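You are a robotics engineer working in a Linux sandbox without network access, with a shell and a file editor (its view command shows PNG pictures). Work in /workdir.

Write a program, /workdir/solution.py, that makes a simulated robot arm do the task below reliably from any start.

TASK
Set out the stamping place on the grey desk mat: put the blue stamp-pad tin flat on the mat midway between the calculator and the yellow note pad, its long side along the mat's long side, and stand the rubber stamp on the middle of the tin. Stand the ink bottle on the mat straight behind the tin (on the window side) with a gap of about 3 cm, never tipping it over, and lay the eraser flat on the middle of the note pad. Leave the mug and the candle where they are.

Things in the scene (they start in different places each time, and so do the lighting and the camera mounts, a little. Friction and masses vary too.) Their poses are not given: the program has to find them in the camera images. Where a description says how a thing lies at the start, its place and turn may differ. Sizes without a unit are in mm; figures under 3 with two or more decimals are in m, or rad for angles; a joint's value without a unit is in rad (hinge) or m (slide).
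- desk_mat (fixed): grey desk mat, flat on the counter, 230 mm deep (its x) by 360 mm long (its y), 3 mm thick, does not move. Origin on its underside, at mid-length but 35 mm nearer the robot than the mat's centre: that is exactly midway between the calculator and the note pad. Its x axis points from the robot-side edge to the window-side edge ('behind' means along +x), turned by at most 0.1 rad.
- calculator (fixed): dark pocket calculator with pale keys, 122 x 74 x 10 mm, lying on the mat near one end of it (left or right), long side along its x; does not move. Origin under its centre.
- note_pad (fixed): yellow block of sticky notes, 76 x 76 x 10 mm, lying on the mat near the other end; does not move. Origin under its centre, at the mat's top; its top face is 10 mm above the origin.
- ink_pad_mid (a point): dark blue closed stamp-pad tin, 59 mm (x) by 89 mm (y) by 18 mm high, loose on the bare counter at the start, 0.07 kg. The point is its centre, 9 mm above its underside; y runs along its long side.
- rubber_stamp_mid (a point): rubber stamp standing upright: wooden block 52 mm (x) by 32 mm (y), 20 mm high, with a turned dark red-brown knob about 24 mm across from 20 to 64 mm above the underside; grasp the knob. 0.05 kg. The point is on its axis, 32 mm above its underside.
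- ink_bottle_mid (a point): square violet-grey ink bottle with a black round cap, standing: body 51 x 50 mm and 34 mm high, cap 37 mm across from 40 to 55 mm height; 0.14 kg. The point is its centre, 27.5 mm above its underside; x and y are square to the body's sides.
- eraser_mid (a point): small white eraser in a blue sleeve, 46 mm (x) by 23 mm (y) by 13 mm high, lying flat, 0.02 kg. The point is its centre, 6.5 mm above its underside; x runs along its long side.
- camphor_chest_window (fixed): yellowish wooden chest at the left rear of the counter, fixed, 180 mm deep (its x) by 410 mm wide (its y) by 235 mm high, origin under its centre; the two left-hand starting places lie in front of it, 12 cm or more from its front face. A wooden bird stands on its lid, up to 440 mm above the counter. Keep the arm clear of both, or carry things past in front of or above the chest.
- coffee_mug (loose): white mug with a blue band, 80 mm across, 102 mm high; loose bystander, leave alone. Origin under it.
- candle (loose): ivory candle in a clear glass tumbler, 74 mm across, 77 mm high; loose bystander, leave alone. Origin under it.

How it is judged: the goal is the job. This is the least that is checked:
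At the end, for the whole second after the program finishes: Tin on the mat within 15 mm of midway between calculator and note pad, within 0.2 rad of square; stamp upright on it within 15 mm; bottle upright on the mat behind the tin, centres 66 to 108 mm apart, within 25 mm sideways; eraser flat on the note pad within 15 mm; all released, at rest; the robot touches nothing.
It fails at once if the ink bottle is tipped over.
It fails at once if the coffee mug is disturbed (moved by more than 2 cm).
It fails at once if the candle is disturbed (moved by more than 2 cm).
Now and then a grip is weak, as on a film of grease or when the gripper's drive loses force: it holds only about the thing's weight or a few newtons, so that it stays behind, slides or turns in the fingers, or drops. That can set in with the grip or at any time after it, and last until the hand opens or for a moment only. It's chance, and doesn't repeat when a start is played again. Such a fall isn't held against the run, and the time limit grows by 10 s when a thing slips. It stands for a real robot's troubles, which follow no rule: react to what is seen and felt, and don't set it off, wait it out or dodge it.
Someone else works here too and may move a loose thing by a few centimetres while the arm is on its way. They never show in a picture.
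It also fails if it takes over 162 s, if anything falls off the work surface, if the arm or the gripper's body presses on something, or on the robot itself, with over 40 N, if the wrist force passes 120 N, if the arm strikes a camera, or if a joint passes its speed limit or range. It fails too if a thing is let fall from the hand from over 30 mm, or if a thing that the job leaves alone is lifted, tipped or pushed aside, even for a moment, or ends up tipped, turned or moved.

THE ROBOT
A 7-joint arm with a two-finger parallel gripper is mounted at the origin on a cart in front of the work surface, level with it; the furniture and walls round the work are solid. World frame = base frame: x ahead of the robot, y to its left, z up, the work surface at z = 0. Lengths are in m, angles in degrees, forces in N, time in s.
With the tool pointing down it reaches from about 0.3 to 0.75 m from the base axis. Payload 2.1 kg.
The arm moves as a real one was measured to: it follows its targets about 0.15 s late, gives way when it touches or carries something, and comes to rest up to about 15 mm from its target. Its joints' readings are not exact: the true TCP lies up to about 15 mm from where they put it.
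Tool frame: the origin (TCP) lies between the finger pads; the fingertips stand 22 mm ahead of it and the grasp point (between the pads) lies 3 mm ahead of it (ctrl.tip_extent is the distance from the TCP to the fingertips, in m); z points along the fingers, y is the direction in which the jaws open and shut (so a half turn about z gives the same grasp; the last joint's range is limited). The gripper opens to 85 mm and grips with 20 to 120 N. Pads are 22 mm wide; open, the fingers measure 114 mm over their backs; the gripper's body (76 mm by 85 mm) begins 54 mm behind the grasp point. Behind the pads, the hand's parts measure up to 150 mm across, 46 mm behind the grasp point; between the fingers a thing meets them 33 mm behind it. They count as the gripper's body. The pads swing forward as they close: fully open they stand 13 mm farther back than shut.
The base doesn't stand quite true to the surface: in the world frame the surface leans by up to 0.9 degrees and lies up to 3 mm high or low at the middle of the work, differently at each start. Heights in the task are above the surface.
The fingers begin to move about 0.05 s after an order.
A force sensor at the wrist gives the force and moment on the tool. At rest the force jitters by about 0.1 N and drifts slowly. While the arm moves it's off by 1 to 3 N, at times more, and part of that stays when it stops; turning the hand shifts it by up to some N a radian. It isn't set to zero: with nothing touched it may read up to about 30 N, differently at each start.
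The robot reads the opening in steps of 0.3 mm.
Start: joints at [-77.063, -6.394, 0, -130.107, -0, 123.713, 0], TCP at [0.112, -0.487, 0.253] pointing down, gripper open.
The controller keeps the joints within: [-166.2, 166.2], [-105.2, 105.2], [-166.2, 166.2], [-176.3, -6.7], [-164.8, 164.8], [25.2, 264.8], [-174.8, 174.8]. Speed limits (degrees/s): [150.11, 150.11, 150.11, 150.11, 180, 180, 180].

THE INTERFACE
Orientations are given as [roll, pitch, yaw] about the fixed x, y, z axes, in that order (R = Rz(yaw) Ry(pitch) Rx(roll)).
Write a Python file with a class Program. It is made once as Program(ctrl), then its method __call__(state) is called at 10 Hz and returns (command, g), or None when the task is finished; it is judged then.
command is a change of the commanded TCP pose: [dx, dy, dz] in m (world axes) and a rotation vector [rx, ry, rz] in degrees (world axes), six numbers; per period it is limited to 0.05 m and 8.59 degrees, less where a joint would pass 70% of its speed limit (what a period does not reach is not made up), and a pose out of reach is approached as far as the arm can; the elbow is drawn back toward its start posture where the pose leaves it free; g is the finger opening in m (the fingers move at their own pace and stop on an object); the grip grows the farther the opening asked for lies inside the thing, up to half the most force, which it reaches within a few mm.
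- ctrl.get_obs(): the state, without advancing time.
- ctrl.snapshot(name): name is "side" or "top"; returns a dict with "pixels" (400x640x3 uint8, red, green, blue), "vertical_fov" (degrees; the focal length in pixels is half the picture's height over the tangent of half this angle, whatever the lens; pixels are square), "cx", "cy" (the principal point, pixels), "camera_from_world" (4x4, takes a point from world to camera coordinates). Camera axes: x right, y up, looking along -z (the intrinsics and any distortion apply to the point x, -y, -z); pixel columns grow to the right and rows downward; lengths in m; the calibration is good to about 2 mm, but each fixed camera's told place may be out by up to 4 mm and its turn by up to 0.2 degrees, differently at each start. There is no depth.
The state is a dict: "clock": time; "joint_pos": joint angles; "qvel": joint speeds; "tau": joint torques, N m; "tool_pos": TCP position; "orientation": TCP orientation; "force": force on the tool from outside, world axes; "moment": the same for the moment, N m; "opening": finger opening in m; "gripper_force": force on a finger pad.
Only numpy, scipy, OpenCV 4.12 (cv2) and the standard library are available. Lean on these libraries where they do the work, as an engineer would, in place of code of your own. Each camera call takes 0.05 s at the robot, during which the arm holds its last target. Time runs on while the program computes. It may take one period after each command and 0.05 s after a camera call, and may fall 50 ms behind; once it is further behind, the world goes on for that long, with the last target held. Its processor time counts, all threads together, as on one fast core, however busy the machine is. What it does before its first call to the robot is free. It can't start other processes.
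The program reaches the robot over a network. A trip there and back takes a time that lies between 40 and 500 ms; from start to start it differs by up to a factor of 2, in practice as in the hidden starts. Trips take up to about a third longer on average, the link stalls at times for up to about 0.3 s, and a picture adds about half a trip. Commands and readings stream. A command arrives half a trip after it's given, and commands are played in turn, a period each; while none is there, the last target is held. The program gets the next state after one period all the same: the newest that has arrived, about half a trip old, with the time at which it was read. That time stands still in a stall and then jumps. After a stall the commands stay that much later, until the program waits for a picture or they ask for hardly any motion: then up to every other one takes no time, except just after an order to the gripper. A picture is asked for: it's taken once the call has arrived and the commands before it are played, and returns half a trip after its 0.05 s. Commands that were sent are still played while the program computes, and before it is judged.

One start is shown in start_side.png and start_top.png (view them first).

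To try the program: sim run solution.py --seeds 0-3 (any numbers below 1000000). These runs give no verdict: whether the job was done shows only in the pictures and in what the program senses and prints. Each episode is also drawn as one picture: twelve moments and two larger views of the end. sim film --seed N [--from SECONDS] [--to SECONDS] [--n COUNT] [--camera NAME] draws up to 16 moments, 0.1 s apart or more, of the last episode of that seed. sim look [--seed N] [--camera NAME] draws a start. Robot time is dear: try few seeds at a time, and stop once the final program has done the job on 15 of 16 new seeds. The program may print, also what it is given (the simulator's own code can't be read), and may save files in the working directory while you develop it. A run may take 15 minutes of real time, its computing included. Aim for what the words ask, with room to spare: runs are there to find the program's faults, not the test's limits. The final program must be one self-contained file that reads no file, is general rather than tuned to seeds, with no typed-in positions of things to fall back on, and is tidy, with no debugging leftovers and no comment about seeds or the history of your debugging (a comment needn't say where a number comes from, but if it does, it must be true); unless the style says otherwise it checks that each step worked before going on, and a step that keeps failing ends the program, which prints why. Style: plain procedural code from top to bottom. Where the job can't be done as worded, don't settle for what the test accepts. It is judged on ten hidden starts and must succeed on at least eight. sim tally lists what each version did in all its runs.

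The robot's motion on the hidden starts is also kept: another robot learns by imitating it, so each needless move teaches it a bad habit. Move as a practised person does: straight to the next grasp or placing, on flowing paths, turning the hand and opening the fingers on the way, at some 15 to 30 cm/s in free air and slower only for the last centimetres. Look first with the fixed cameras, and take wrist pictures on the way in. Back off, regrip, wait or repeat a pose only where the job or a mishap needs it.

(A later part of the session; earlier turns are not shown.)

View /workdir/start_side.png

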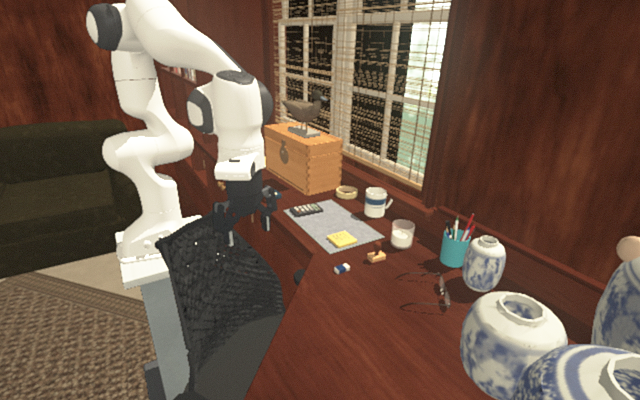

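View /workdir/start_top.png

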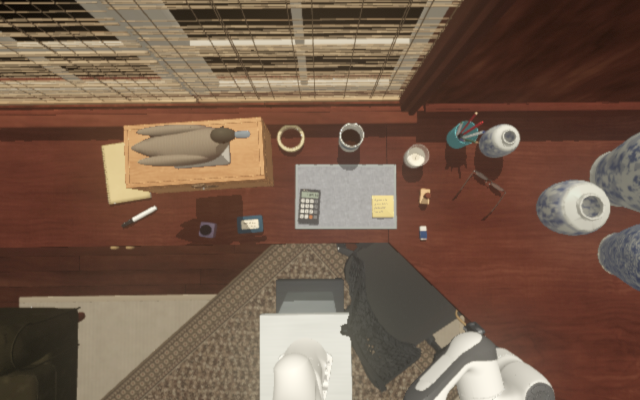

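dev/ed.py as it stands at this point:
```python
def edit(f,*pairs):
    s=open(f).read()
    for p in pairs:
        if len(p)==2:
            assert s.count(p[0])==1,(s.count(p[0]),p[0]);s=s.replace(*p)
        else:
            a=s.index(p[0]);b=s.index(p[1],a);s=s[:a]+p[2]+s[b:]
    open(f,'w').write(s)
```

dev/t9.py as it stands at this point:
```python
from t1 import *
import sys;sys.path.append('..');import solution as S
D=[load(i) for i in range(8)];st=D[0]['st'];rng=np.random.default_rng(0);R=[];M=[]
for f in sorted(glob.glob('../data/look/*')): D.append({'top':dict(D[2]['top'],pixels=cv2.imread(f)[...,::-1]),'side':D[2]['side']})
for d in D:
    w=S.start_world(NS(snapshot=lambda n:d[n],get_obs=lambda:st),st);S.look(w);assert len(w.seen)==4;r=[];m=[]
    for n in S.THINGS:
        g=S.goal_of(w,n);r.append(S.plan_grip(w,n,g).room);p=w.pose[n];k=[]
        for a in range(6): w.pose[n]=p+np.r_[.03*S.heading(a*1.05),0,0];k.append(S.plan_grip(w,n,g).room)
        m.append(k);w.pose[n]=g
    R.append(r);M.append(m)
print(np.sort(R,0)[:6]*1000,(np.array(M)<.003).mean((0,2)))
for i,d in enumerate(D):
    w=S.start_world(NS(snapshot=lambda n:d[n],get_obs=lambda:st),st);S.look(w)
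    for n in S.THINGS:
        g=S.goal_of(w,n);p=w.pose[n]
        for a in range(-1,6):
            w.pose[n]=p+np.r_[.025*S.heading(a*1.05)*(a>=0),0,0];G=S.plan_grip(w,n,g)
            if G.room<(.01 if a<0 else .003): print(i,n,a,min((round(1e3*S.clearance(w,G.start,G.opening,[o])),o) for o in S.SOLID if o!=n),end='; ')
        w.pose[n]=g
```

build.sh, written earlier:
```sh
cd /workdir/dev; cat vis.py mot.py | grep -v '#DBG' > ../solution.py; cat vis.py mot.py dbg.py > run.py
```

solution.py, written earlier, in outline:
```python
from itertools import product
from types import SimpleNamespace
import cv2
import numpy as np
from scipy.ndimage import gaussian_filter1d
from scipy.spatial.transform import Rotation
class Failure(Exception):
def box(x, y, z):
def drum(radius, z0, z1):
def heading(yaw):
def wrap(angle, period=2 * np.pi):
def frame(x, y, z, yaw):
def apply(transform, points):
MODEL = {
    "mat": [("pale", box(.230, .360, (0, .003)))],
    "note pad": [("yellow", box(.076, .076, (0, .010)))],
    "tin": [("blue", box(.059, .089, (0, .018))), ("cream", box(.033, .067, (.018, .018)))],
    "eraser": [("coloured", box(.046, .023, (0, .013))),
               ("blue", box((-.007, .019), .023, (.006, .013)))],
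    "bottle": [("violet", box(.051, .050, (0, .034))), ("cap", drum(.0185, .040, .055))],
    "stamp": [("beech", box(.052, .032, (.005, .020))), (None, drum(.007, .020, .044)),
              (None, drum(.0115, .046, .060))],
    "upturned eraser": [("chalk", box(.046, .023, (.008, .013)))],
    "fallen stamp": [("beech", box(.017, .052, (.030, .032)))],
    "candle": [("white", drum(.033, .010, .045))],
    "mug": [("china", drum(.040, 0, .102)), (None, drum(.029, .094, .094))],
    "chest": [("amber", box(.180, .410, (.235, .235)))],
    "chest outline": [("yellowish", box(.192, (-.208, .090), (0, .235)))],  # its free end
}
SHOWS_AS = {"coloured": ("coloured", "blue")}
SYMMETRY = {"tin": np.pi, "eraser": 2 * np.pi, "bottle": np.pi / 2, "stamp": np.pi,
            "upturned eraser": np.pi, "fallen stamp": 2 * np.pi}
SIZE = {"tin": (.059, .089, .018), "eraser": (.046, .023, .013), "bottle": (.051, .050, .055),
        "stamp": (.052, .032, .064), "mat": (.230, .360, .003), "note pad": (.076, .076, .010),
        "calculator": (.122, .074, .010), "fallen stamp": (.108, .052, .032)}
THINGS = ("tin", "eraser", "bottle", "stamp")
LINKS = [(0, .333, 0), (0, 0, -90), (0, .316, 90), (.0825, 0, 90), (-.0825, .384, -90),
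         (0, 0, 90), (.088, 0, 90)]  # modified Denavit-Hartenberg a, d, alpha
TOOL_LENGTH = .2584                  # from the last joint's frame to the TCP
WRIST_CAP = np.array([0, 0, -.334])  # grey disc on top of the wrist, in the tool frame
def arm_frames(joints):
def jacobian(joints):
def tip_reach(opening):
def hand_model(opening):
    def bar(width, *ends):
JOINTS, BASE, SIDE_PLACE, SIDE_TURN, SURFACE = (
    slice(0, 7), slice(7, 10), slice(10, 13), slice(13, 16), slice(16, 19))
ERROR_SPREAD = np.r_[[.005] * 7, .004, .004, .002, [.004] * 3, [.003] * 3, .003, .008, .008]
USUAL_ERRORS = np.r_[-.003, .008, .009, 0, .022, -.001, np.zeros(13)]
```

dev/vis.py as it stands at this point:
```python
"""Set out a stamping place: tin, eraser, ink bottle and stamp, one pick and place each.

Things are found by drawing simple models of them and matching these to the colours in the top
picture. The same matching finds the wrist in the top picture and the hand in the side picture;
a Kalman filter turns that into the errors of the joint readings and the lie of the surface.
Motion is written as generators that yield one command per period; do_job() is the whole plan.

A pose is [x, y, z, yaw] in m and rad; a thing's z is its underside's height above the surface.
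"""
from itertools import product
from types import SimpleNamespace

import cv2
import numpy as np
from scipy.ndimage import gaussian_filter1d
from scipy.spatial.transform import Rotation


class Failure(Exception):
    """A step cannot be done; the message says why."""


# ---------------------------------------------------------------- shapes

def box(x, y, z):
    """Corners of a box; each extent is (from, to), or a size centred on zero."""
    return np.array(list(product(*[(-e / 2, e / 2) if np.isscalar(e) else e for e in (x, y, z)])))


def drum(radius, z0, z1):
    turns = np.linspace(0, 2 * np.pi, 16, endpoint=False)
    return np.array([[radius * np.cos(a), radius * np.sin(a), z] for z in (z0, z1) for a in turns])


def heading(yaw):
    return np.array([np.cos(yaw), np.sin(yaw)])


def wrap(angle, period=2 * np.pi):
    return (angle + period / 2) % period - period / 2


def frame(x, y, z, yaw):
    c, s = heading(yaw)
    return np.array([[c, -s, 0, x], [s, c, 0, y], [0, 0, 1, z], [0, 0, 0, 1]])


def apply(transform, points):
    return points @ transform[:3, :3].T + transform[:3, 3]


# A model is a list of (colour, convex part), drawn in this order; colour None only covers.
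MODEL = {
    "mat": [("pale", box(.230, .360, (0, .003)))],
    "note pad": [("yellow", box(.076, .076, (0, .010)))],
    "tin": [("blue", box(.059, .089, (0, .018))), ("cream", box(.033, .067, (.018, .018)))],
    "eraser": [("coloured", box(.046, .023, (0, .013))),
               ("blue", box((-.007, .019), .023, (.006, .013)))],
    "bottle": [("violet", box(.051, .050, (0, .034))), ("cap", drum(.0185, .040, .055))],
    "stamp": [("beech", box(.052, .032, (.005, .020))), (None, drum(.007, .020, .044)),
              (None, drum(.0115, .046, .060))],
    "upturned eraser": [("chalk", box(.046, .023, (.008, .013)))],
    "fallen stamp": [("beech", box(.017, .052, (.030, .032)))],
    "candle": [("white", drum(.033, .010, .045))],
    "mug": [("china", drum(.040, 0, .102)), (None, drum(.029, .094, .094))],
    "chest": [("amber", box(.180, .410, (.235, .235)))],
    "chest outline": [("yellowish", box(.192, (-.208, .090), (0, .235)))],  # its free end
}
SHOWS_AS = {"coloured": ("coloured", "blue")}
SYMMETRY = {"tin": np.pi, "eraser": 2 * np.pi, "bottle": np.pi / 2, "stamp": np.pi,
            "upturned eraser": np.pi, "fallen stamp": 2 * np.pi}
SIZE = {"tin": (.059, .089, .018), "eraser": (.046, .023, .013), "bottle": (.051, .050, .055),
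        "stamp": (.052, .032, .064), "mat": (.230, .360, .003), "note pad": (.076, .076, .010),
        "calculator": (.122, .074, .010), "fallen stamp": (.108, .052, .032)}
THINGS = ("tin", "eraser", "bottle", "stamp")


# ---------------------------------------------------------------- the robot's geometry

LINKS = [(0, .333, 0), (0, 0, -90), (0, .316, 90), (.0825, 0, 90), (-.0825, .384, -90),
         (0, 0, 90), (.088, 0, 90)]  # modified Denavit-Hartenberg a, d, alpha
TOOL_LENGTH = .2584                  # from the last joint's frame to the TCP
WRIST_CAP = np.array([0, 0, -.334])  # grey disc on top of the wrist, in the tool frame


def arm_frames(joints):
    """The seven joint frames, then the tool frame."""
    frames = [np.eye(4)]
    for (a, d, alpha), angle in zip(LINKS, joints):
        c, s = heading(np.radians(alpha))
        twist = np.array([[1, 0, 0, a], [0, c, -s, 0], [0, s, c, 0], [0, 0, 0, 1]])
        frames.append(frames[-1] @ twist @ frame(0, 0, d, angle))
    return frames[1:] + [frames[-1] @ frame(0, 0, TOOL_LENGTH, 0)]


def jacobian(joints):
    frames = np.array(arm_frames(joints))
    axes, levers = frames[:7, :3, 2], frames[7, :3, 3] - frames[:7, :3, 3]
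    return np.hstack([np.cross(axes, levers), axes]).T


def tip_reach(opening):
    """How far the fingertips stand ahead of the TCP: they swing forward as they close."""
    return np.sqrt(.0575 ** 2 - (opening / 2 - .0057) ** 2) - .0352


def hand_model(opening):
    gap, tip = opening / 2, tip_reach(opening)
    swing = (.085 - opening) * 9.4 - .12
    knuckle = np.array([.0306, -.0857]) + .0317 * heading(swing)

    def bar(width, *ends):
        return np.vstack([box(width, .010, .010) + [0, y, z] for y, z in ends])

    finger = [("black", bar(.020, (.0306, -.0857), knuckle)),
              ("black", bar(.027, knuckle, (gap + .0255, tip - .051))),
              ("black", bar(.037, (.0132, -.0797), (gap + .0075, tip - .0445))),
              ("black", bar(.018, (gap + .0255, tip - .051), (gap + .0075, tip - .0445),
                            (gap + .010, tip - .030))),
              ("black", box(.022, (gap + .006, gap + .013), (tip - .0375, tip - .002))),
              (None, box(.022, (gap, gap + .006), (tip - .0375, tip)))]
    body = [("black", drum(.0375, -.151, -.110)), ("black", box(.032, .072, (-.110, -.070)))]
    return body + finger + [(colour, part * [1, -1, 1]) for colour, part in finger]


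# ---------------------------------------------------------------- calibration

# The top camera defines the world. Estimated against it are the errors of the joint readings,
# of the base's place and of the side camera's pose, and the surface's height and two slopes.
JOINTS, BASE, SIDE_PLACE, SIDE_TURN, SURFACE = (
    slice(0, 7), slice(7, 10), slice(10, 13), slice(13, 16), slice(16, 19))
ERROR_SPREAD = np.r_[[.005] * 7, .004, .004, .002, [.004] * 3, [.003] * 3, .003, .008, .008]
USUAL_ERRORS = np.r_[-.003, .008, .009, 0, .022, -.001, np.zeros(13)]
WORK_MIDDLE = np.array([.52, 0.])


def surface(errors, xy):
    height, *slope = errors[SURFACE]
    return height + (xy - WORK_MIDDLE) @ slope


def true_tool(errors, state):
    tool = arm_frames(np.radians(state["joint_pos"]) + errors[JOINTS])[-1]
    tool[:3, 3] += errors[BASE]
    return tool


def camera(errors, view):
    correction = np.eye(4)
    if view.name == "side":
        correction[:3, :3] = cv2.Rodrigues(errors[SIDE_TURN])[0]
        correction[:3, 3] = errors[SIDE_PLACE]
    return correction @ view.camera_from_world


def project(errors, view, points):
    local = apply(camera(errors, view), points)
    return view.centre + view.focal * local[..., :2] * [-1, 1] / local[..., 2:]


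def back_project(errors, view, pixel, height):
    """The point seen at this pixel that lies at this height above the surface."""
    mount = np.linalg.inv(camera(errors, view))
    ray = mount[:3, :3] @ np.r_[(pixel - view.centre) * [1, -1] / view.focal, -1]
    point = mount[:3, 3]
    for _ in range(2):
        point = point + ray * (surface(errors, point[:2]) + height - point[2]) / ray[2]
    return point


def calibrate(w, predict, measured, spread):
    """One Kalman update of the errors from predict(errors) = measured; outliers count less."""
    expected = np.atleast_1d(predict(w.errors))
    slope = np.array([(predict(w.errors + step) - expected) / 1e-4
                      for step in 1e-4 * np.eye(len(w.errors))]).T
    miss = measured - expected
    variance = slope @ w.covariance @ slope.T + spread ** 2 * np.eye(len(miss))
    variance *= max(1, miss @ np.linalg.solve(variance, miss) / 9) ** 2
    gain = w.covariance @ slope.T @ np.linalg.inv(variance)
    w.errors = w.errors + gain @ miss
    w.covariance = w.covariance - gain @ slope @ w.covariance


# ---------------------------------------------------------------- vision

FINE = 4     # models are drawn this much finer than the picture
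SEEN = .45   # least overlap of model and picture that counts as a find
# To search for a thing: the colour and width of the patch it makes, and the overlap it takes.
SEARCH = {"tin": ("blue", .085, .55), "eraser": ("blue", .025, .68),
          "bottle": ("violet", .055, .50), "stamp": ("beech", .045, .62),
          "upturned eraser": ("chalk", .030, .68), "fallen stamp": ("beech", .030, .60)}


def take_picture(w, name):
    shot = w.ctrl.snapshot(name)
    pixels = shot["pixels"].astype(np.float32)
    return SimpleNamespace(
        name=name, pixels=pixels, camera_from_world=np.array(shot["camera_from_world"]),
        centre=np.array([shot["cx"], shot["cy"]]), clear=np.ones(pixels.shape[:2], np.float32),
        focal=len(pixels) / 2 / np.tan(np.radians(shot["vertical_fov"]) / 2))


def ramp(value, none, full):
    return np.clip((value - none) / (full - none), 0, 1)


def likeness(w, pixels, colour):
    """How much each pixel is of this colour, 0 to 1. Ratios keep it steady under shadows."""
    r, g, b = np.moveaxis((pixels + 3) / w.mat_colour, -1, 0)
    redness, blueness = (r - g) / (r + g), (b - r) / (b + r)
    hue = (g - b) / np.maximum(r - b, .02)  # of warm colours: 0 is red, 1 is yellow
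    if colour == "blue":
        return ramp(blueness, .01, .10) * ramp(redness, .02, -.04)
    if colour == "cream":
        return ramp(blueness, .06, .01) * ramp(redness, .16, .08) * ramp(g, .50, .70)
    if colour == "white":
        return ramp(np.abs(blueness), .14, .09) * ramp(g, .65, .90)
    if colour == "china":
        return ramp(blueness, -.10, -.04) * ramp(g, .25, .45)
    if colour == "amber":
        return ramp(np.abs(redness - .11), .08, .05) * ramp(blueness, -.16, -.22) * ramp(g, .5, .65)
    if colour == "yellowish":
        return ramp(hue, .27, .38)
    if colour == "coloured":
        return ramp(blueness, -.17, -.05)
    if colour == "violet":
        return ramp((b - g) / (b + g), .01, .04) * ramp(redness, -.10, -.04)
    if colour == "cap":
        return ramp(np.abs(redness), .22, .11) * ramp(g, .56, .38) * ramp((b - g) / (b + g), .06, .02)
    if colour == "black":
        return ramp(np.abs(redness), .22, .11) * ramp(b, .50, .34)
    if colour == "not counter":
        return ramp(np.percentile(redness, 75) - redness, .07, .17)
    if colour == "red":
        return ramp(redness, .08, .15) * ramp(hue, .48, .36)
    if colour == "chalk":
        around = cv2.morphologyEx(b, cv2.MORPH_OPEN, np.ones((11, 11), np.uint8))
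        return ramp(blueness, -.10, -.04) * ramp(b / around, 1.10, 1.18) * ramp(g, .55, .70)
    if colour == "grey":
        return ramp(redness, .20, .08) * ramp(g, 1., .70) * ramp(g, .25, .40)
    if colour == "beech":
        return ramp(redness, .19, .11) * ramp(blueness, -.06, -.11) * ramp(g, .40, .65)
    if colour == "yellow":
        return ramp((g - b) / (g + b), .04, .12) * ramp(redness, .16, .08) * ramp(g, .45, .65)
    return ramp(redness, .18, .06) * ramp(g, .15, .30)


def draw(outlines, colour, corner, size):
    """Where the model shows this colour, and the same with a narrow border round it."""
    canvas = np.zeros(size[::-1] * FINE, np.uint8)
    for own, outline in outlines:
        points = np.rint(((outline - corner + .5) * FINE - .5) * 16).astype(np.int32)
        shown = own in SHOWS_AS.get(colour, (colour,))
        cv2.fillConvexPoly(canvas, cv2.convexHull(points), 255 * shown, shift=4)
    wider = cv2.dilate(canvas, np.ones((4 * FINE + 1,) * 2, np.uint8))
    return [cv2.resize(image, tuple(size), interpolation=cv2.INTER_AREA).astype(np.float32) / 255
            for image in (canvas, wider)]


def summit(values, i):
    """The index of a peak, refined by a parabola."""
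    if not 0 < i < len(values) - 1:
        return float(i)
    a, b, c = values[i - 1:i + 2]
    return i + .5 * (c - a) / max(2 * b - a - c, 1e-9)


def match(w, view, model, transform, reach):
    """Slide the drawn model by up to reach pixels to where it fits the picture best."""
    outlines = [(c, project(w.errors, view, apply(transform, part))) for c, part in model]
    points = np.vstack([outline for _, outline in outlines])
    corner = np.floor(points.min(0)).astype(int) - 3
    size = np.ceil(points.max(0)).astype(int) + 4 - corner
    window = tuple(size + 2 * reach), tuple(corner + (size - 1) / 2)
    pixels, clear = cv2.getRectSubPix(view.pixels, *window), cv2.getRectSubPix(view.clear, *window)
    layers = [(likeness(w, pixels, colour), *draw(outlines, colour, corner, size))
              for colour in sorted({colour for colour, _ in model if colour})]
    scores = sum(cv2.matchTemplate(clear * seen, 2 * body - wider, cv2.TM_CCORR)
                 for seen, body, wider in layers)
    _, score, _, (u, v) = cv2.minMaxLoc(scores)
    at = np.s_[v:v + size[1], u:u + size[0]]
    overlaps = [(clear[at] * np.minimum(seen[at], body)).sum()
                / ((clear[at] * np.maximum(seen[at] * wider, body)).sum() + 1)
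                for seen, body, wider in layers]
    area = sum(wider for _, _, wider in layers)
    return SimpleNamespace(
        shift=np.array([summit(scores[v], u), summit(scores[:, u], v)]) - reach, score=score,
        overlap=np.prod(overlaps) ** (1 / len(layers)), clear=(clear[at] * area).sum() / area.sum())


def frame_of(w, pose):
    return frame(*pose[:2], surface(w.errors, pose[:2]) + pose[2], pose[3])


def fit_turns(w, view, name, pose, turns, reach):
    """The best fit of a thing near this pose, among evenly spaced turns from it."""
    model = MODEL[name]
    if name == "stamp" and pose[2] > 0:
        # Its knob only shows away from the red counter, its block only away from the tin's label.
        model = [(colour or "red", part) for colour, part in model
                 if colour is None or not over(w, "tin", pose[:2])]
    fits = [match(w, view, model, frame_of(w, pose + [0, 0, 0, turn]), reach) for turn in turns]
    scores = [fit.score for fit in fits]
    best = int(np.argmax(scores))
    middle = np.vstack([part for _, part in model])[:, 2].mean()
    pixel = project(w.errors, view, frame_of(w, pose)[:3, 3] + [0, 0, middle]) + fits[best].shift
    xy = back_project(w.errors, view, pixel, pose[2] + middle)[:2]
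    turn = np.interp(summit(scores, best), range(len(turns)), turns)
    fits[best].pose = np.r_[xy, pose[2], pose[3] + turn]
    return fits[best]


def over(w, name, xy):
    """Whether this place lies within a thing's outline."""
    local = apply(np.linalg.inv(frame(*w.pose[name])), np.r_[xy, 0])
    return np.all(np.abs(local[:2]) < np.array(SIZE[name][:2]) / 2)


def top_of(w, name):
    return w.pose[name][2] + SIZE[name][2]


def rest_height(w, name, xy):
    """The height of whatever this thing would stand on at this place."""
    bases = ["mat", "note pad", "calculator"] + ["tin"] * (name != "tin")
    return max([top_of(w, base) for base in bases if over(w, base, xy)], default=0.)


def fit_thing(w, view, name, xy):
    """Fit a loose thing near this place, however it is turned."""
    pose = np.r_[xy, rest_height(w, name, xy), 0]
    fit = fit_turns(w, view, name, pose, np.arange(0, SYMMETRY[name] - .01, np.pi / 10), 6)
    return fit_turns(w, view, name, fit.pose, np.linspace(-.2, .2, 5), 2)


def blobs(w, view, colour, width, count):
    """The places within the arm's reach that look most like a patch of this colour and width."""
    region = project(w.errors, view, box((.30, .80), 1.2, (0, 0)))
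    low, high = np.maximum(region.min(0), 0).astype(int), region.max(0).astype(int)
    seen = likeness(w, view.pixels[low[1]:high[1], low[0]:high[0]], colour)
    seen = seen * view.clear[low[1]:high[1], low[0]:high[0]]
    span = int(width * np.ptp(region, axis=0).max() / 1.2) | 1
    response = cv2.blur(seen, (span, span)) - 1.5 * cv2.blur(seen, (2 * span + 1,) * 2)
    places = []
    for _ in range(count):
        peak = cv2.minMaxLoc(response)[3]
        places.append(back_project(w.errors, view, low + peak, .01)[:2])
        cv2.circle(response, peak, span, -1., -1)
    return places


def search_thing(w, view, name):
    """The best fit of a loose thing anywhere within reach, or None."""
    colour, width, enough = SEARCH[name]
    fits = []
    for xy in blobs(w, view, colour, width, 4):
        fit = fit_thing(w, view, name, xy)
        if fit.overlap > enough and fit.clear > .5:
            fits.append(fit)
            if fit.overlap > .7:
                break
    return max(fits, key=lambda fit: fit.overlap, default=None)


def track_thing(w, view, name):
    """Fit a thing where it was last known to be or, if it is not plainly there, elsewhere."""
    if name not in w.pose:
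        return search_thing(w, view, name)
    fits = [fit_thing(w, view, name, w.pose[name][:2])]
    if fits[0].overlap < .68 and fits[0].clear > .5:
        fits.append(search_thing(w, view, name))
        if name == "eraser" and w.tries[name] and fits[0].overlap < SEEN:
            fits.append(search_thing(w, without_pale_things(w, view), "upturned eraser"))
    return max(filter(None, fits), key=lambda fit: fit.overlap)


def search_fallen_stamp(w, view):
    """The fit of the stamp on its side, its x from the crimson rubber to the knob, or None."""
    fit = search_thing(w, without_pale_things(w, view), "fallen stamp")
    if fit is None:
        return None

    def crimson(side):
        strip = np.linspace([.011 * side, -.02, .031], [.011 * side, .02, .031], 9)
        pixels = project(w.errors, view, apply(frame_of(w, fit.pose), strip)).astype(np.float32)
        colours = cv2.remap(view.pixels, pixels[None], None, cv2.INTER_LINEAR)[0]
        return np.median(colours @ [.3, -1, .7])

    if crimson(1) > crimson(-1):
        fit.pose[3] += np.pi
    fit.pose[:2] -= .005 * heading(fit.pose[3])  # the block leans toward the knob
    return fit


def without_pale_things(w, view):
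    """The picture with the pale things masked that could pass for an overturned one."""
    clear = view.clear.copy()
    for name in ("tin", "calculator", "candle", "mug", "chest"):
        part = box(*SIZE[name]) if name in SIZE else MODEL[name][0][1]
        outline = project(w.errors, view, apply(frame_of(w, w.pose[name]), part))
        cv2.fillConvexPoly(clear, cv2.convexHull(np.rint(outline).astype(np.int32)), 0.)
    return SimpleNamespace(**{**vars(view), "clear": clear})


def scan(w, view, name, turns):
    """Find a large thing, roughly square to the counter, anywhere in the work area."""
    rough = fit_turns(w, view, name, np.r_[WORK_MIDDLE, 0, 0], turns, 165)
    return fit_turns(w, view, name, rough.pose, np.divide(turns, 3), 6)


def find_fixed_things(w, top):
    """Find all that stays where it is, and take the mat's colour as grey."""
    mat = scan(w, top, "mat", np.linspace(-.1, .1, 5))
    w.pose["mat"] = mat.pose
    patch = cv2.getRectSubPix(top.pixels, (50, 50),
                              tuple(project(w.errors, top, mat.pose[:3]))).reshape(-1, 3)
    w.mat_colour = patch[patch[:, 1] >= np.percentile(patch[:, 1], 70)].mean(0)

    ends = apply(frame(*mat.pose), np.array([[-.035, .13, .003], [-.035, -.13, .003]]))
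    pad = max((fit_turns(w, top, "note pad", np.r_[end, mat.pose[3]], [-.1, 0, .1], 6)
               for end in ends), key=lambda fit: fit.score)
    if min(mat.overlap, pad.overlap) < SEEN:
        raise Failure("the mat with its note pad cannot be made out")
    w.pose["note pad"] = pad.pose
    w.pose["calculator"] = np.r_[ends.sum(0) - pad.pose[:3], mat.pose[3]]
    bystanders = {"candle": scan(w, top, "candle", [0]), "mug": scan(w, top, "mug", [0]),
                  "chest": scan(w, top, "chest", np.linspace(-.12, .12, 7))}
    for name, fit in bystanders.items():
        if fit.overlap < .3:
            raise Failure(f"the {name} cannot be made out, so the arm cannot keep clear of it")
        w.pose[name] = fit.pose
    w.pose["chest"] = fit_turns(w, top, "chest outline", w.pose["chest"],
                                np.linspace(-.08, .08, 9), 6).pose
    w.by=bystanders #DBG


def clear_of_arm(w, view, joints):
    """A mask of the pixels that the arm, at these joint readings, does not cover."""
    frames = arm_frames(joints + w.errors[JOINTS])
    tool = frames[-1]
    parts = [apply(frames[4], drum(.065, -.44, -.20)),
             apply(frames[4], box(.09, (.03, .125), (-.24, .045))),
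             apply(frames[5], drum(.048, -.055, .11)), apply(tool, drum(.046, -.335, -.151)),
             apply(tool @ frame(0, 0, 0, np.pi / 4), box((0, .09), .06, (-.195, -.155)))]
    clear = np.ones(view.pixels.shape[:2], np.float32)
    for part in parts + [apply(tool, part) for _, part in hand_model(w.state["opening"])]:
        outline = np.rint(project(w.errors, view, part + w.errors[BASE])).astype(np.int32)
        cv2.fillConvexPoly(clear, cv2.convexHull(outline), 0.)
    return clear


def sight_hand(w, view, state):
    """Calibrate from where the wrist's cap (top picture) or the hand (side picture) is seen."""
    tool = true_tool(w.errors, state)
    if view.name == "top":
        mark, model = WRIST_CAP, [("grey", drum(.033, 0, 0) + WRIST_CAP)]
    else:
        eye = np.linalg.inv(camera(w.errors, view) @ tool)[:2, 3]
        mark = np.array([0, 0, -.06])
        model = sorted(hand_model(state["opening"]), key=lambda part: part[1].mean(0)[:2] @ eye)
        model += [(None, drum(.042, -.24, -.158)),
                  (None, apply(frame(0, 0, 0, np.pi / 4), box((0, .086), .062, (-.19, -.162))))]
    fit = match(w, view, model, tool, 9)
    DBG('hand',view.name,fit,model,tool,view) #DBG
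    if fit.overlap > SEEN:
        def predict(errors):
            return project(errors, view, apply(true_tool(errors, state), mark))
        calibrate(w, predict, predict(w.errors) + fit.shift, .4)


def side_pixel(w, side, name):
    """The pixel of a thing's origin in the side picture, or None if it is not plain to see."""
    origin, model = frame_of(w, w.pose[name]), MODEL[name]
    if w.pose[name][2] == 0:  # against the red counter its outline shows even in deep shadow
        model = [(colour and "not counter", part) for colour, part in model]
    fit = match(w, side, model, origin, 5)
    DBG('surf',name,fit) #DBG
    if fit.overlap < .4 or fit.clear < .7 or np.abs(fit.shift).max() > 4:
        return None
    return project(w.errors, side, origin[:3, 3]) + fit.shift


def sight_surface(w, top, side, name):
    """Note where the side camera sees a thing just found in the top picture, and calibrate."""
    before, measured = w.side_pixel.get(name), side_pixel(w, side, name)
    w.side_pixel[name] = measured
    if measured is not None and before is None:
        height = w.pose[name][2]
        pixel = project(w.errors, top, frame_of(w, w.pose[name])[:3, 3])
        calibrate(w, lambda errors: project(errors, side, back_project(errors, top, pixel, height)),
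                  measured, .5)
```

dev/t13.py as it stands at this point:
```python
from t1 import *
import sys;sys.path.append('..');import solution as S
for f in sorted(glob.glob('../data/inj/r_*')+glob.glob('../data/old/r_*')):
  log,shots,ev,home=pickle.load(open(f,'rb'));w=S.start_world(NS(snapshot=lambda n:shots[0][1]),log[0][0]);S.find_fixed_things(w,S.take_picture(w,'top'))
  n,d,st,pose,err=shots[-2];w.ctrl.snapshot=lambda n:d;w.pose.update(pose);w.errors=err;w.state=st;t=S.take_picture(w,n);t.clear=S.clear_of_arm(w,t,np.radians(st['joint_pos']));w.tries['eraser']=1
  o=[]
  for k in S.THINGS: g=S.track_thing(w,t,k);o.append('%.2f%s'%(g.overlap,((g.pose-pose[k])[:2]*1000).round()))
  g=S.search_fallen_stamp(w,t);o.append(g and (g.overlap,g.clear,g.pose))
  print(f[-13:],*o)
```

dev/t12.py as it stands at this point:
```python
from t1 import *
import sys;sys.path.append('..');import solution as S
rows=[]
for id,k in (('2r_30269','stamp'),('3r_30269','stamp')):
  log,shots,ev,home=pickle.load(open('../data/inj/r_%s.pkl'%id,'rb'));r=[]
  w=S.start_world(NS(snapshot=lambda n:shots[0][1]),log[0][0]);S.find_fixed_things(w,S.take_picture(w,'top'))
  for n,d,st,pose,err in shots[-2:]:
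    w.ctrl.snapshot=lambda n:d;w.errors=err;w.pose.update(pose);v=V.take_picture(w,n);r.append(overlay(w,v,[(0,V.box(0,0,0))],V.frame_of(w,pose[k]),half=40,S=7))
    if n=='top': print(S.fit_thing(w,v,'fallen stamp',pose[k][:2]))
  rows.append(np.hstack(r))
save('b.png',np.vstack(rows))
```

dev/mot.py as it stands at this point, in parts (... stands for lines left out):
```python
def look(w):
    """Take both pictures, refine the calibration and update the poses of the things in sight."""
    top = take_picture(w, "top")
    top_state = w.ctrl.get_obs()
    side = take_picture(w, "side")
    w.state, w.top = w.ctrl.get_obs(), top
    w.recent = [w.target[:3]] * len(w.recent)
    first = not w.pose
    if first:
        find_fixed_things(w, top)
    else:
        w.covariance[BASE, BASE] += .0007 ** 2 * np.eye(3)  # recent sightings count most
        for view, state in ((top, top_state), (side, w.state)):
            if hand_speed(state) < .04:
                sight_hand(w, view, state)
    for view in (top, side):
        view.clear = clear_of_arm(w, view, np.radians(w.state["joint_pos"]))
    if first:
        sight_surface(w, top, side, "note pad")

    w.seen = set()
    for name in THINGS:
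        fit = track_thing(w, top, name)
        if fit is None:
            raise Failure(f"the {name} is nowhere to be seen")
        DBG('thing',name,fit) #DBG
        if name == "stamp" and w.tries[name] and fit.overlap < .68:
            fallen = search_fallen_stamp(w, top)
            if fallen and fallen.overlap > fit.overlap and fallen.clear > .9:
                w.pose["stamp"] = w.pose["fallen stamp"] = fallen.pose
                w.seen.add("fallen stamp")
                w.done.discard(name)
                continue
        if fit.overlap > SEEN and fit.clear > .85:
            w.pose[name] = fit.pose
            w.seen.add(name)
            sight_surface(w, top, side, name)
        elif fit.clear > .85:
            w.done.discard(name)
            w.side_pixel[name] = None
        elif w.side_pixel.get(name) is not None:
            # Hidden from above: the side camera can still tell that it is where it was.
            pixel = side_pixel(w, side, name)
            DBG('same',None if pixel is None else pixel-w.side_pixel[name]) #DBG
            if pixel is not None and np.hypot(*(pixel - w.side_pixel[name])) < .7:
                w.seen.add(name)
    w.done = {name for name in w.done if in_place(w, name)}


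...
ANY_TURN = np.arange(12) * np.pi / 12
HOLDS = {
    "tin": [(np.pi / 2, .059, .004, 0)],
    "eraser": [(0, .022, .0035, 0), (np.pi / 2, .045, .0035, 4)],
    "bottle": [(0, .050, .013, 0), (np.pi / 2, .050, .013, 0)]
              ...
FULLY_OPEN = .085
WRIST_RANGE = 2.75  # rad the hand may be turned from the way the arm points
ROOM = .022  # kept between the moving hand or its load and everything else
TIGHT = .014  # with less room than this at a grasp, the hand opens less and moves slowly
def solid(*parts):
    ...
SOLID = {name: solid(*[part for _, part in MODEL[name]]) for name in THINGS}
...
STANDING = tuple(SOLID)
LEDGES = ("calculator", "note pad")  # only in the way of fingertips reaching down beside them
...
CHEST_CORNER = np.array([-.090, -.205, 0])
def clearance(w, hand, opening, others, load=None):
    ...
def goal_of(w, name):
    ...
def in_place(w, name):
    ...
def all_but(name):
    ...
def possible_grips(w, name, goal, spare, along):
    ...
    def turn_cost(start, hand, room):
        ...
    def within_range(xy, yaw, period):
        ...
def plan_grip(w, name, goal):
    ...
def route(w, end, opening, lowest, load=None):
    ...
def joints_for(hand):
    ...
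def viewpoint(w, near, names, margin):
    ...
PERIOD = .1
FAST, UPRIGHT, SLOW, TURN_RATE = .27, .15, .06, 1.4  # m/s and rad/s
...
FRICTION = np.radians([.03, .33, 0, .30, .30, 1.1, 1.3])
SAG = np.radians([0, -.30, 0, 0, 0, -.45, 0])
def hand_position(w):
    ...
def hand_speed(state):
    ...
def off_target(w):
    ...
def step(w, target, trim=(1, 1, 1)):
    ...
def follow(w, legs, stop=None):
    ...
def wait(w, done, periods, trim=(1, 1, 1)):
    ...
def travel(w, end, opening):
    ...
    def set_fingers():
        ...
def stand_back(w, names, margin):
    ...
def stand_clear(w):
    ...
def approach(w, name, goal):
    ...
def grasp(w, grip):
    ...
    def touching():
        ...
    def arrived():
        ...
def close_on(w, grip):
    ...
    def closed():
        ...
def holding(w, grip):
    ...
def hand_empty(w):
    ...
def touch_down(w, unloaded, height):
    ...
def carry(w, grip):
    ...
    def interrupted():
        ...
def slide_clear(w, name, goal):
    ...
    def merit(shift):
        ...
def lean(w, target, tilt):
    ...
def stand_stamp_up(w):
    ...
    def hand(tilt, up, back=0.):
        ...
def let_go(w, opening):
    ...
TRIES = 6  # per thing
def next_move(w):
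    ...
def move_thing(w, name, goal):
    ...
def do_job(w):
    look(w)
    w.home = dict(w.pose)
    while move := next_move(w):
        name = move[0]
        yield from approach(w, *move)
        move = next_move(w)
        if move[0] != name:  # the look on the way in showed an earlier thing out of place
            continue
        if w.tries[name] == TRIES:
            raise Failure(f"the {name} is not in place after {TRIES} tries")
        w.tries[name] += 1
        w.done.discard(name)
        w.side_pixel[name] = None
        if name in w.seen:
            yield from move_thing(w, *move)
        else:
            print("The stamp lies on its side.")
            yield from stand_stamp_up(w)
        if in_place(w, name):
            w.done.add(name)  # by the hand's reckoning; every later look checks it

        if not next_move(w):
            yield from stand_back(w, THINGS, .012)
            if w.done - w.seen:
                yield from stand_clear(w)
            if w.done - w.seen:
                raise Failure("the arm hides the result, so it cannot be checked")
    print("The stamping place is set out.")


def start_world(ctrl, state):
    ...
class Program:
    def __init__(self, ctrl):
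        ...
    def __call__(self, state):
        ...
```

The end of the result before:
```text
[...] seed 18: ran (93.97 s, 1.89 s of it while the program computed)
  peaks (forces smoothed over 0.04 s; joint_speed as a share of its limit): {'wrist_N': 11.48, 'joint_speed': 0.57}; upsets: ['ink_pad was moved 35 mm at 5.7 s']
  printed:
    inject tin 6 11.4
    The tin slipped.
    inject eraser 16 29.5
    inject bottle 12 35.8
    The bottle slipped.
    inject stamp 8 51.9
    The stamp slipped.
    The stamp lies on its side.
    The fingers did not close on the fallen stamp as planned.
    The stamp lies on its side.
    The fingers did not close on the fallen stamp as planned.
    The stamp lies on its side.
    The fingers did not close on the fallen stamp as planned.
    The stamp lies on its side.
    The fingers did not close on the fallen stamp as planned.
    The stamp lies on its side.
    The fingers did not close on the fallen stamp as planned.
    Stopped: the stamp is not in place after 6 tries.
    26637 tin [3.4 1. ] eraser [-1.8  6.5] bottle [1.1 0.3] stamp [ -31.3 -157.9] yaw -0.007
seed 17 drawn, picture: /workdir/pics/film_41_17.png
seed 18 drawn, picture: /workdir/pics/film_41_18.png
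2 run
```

```bash
cd /workdir/dev; for f in ../data/r_*.pkl; do cp $f ../data/inj/r_4$(basename $f); done; python3 - <<'E'
from ed import edit
edit('vis.py',('without_pale_things(w, view), "fallen stamp")','without_pale_things(w, view, "note pad"), "fallen stamp")'),
('def without_pale_things(w, view):','def without_pale_things(w, view, *more):'),('"mug", "chest"):\n        part','"mug", "chest", *more):\n        part'),
('''    if crimson(1) > crimson(-1):''','''    contrast = crimson(1) - crimson(-1)
    print('contrast',round(contrast,1),end=' ') if __name__=='vis' else 0 #DBG
    if abs(contrast) < 4:
        return None
    if contrast > 0:'''))
E
sh build.sh; sed -i 's/import solution as S/import solution as S;S.search_fallen_stamp=V.search_fallen_stamp/' t13.py; python3 t13.py; sed -i "s/(('2r_30269','stamp'),('3r_30269','stamp'))/(('4r_30269','eraser'),)/" t12.py; python3 t12.py
```

View /workdir/pics/b.png

```text
contrast -13.7 j/r_26637.pkl 0.84[-0.  0.] 0.72[0. 0.] 0.64[ 0. -0.] 0.09[ -7. -22.] (np.float32(0.79130787), np.float32(1.0), array([0.48, 0.22, 0.  , 1.61]))
contrast -4.1 _2r_26637.pkl 0.67[-0. -0.] 0.72[-0. -0.] 0.66[-0. -0.] 0.57[-4.  3.] (np.float32(0.6375058), np.float32(1.0), array([0.79, 0.08, 0.  , 0.92]))
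contrast 3.4 _2r_30269.pkl 0.84[-0. -0.] 0.80[0. 0.] 0.68[ 0. -0.] 0.53[-0. -0.] None
contrast -14.8 _2r_35179.pkl 0.82[0. 0.] 0.80[-0. -0.] 0.67[0. 0.] 0.86[-0.  0.] (np.float32(0.6402546), np.float32(1.0), array([0.45, 0.19, 0.  , 1.16]))
contrast 8.5 j/r_30269.pkl 0.84[-0.  0.] 0.89[ 21. -75.] 0.67[-0.  0.] 0.00[28. 27.] (np.float32(0.74125224), np.float32(1.0), array([ 0.45, -0.56,  0.  ,  4.5 ]))
contrast -12.5 j/r_33547.pkl 0.69[ 0. -0.] 0.72[0. 0.] 0.63[0. 0.] 0.54[-3. -2.] (np.float32(0.6140685), np.float32(0.74212223), array([ 0.73, -0.4 ,  0.  ,  2.37]))
contrast 7.2 _3r_30269.pkl 0.83[ 0. -0.] 0.80[-0. -0.] 0.68[-0. -0.] 0.09[-20.  28.] (np.float32(0.79452366), np.float32(1.0), array([ 0.45, -0.36,  0.  ,  4.39]))
j/r_40422.pkl 0.68[ 0. -0.] 0.86[-3. -1.] 0.65[0. 0.] 0.63[-0.  0.] None
contrast -10.1 _4r_26637.pkl 0.83[0. 0.] 0.73[0. 0.] 0.66[-0.  0.] 0.00[-7. 21.] (np.float32(0.82627535), np.float32(1.0), array([0.48, 0.21, 0.  , 1.68]))
contrast 12.9 _4r_30269.pkl 0.84[-0.  0.] 0.71[-76. 304.] 0.70[-0. -0.] 0.88[-0. -0.] (np.float32(0.66539204), np.float32(1.0), array([ 0.46, -0.5 ,  0.  ,  4.3 ]))
contrast 16.9 d/r_27144.pkl 0.63[ 1. -0.] 0.70[0. 0.] 0.70[-0. -0.] 0.65[2. 1.] (np.float32(0.74422216), np.float32(0.7560556), array([0.82, 0.6 , 0.  , 3.2 ]))
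contrast 18.6 d/r_27207.pkl 0.68[ 1. -0.] 0.77[-0. -0.] 0.68[ 0. -0.] 0.67[ 3. -1.] (np.float32(0.7937574), np.float32(0.756142), array([0.82, 0.61, 0.  , 3.19]))
contrast 1.6 d/r_27682.pkl 0.66[-1.  1.] 0.73[ 0. -0.] 0.68[-0. -0.] 0.64[-3.  6.] None
contrast 8.9 d/r_34505.pkl 0.69[ 0. -1.] 0.80[ 0. -0.] 0.64[ 0. -0.] 0.67[-0.  4.] (np.float32(0.6179765), np.float32(1.0), array([0.74, 0.03, 0.  , 3.13]))
d/r_35778.pkl 0.70[ 1. -0.] 0.76[-0. -0.] 0.62[0. 0.] 0.67[5. 3.] None
contrast -4.0 d/r_35840.pkl 0.66[-0.  0.] 0.76[0. 0.] 0.63[-0.  0.] 0.72[-3.  1.] (np.float32(0.637991), np.float32(1.0), array([0.79, 0.07, 0.  , 1.2 ]))
d/r_36417.pkl 0.68[ 0. -1.] 0.72[ 0. -0.] 0.65[-0.  0.] 0.63[2. 2.] None
d/r_37746.pkl 0.69[ 0. -0.] 0.73[-0.  0.] 0.64[ 0. -0.] 0.62[0. 0.] None
contrast -14.9 d/r_40900.pkl 0.66[-1.  1.] 0.74[-0.  0.] 0.70[0. 0.] 0.69[-5.  5.] (np.float32(0.66114837), np.float32(0.7836697), array([ 0.76, -0.41,  0.  ,  2.45]))
contrast -13.7 d/r_47345.pkl 0.69[ 1. -0.] 0.74[ 0. -0.] 0.67[0. 0.] 0.70[-2.  1.] (np.float32(0.61174595), np.float32(0.74457604), array([ 0.69, -0.46,  0.  ,  2.52]))
contrast 20.9 d/r_49443.pkl 0.61[0. 0.] 0.72[ 0. -0.] 0.65[ 0. -0.] 0.60[-1.  5.] (np.float32(0.7001535), np.float32(0.710534), array([0.82, 0.6 , 0.  , 3.19]))
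contrast 1.8 d/r_58606.pkl 0.71[-0.  0.] 0.74[ 0. -0.] 0.65[0. 0.] 0.70[-1.  0.] None
contrast 2.0 d/r_65255.pkl 0.70[-1. -0.] 0.78[-0. -0.] 0.64[-0.  0.] 0.64[-0.  4.] None
d/r_65906.pkl 0.68[ 1. -0.] 0.78[-0.  0.] 0.68[0. 0.] 0.58[3. 0.] None
contrast 4.0 d/r_66453.pkl 0.70[-1. -0.] 0.78[-0. -0.] 0.65[-0.  0.] 0.65[-2.  2.] (np.float32(0.6077578), np.float32(1.0), array([0.73, 0.04, 0.  , 3.19]))
namespace(shift=array([0.  , 0.07], dtype=float32), score=29.12982940673828, overlap=np.float32(0.5973839), clear=np.float32(1.0), pose=array([ 0.56, -0.28,  0.01, -0.02]))
```

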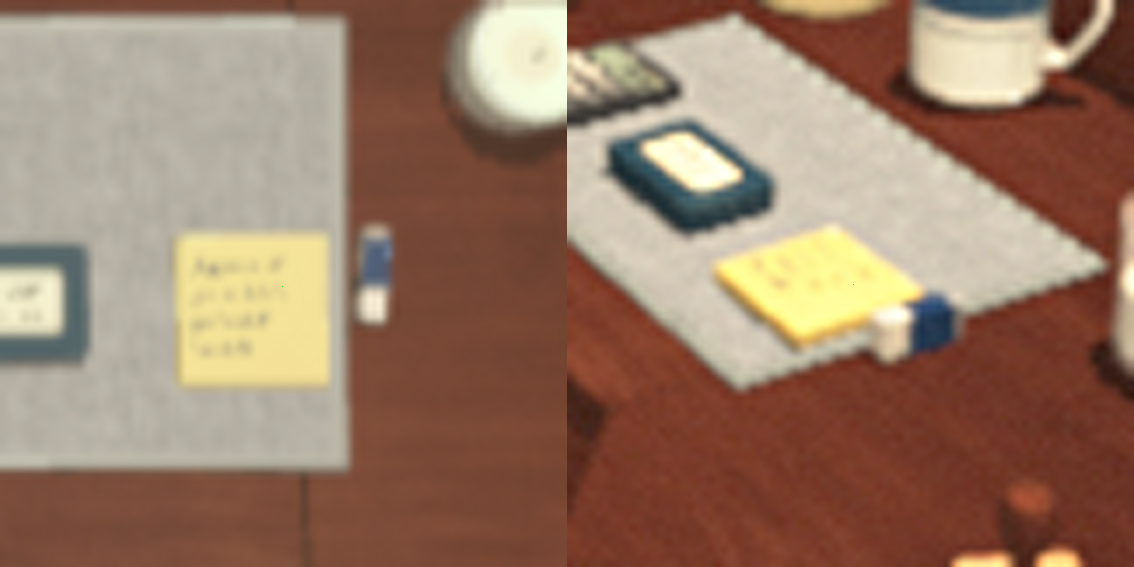

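```bash
cd /workdir/dev; python3 - <<'E'
from ed import edit
edit('vis.py',('''    contrast = crimson''','''        fit.pose[3] += np.pi''','''    if crimson(1) > crimson(-1):
'''),
('("beech", .030, .60)}','("beech", .030, .70),\n          "fallen eraser": ("blue", .020, .62)}'),('("chalk", .030, .68)','("chalk", .030, .72)'),
('fit.overlap > enough and fit.clear > .5','fit.overlap > enough and fit.clear > IN_VIEW'),
('# To search for','IN_VIEW = .85  # least share of a thing that has to be unhidden\n# To search for'),
('''    "fallen stamp": [(''','''    "fallen eraser": [("coloured", box(.046, .013, (.012, .023))),  # on its long edge
                      ("blue", box((-.007, .019), .012, (.018, .023)))],
    "fallen stamp": [('''),
('"fallen stamp": 2 * np.pi}','"fallen eraser": 2 * np.pi, "fallen stamp": np.pi}'),
('def search_fallen_stamp','''    def crimson''','''def search_fallen(w, view, name):
    """The fit of the eraser on its edge or of the stamp on its side (knob along x), or None."""
    if name == "eraser":
        return search_thing(w, view, "fallen eraser")
    fit = search_thing(w, without_pale_things(w, view, "note pad"), "fallen stamp")
    if fit is None:
        return None

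'''),('if crimson(1) > crimson(-1):','if crimson(1) > crimson(-1):  # the rubber is on the side away from the knob'))
edit('mot.py',('''        if name == "stamp" and w.tries''','''                w.done.discard(name)
                continue''','''        if name in ("eraser", "stamp") and w.tries[name] and fit.overlap < .66:
            fallen = search_fallen(w, top, name)
            if fallen and fallen.overlap > fit.overlap:
                w.pose[name] = w.pose["fallen " + name] = fallen.pose
                w.seen.add("fallen " + name)
'''),
('SEEN and fit.clear > .85','SEEN and fit.clear > IN_VIEW'),('elif fit.clear > .85','elif fit.clear > IN_VIEW'),
('def lean(','''def topple_eraser(w):
    """Tip the eraser from its long edge onto its face with the shut fingertips."""
    pose = w.pose["fallen eraser"]
    bearing = np.arctan2(pose[1], pose[0])
    top = np.r_[pose[:2], pose[2] + .018 + tip_reach(0), bearing + wrap(pose[3] - bearing, np.pi)]
    across = np.r_[.022 * heading(pose[3] + np.pi / 2), 0, 0]
    push = min(across, -across, key=lambda way: rest_height(w, "eraser", (pose + 1.5 * way)[:2]))
    yield from travel(w, top - push + [0, 0, .03, 0], 0)
    unloaded = w.state["force"]
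    yield from follow(w, [(top - push, SLOW), (top + .4 * push, SLOW / 2)],
                      lambda: np.linalg.norm(w.state["force"] - unloaded) > 8)


def lean('''),
('''        else:
            print("The stamp lies''','''
        if not next_move(w)''','''            if in_place(w, name):
                w.done.add(name)  # by the hand's reckoning; every later look checks it
        else:
            print(f"The {name} has fallen on its side.")
            yield from stand_stamp_up(w) if name == "stamp" else topple_eraser(w)
'''))
edit('t13.py',(';S.search_fallen_stamp=V.search_fallen_stamp',''),('  g=S.search_fallen_stamp(w,t);o.append(g and (g.overlap,g.clear,g.pose))','  for k in("stamp","eraser"): g=S.search_fallen(w,t,k);o.append(g and "%.2f %s"%(g.overlap,g.pose))'))
E
sh build.sh; python3 t13.py; python3 t9.py | head -1
```

```text
j/r_26637.pkl 0.84[-0.  0.] 0.72[0. 0.] 0.64[ 0. -0.] 0.09[ -7. -22.] 0.79 [0.48 0.22 0.   1.61] 0.63 [ 0.52 -0.26  0.01  1.43]
_2r_26637.pkl 0.67[-0. -0.] 0.72[-0. -0.] 0.66[-0. -0.] 0.57[-4.  3.] None 0.68 [ 0.52 -0.26  0.01  1.44]
_2r_30269.pkl 0.84[-0. -0.] 0.80[0. 0.] 0.68[ 0. -0.] 0.53[-0. -0.] 0.87 [0.47 0.19 0.   4.73] None
_2r_35179.pkl 0.82[0. 0.] 0.80[-0. -0.] 0.67[0. 0.] 0.86[-0.  0.] None None
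j/r_30269.pkl 0.84[-0.  0.] 0.89[ 21. -75.] 0.67[-0.  0.] 0.00[28. 27.] 0.74 [ 0.45 -0.56  0.    4.5 ] None
j/r_33547.pkl 0.69[ 0. -0.] 0.72[0. 0.] 0.63[0. 0.] 0.54[-3. -2.] None None
_3r_30269.pkl 0.83[ 0. -0.] 0.80[-0. -0.] 0.68[-0. -0.] 0.09[-20.  28.] 0.79 [ 0.45 -0.36  0.    4.39] None
j/r_40422.pkl 0.68[ 0. -0.] 0.86[-3. -1.] 0.65[0. 0.] 0.63[-0.  0.] None None
_4r_26637.pkl 0.83[0. 0.] 0.73[0. 0.] 0.66[-0.  0.] 0.00[-7. 21.] 0.83 [0.48 0.21 0.   1.68] 0.68 [ 0.52 -0.26  0.01  1.24]
_4r_30269.pkl 0.84[-0.  0.] 0.00[-18. -28.] 0.70[-0. -0.] 0.88[-0. -0.] None 0.70 [ 0.55 -0.33  0.   -0.04]
d/r_27144.pkl 0.63[ 1. -0.] 0.70[0. 0.] 0.70[-0. -0.] 0.65[2. 1.] None 0.68 [0.55 0.02 0.01 1.54]
d/r_27207.pkl 0.68[ 1. -0.] 0.77[-0. -0.] 0.68[ 0. -0.] 0.67[ 3. -1.] None None
d/r_27682.pkl 0.66[-1.  1.] 0.73[ 0. -0.] 0.68[-0. -0.] 0.64[-3.  6.] None 0.65 [ 0.54 -0.03  0.01  1.54]
d/r_34505.pkl 0.69[ 0. -1.] 0.80[ 0. -0.] 0.64[ 0. -0.] 0.67[-0.  4.] None None
d/r_35778.pkl 0.70[ 1. -0.] 0.76[-0. -0.] 0.62[0. 0.] 0.67[5. 3.] None None
d/r_35840.pkl 0.66[-0.  0.] 0.76[0. 0.] 0.63[-0.  0.] 0.72[-3.  1.] None 0.64 [ 0.51 -0.01  0.01  3.01]
d/r_36417.pkl 0.68[ 0. -1.] 0.72[ 0. -0.] 0.65[-0.  0.] 0.63[2. 2.] None None
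d/r_37746.pkl 0.69[ 0. -0.] 0.73[-0.  0.] 0.64[ 0. -0.] 0.62[0. 0.] None None
d/r_40900.pkl 0.66[-1.  1.] 0.74[-0.  0.] 0.70[0. 0.] 0.69[-5.  5.] None 0.63 [ 0.52 -0.02  0.01 -0.07]
d/r_47345.pkl 0.69[ 1. -0.] 0.74[ 0. -0.] 0.67[0. 0.] 0.70[-2.  1.] None 0.65 [ 0.52 -0.21  0.01  1.4 ]
d/r_49443.pkl 0.61[0. 0.] 0.72[ 0. -0.] 0.65[ 0. -0.] 0.60[-1.  5.] None 0.63 [ 0.57 -0.01  0.01  2.88]
d/r_58606.pkl 0.71[-0.  0.] 0.74[ 0. -0.] 0.65[0. 0.] 0.70[-1.  0.] None 0.64 [0.54 0.06 0.01 3.05]
d/r_65255.pkl 0.70[-1. -0.] 0.78[-0. -0.] 0.64[-0.  0.] 0.64[-0.  4.] None 0.63 [0.53 0.03 0.01 3.17]
d/r_65906.pkl 0.68[ 1. -0.] 0.78[-0.  0.] 0.68[0. 0.] 0.58[3. 0.] None None
d/r_66453.pkl 0.70[-1. -0.] 0.78[-0. -0.] 0.65[-0.  0.] 0.65[-2.  2.] None 0.62 [ 0.55 -0.05  0.01  0.14]
[[ 6.92 13.35 15.24 10.57]
```

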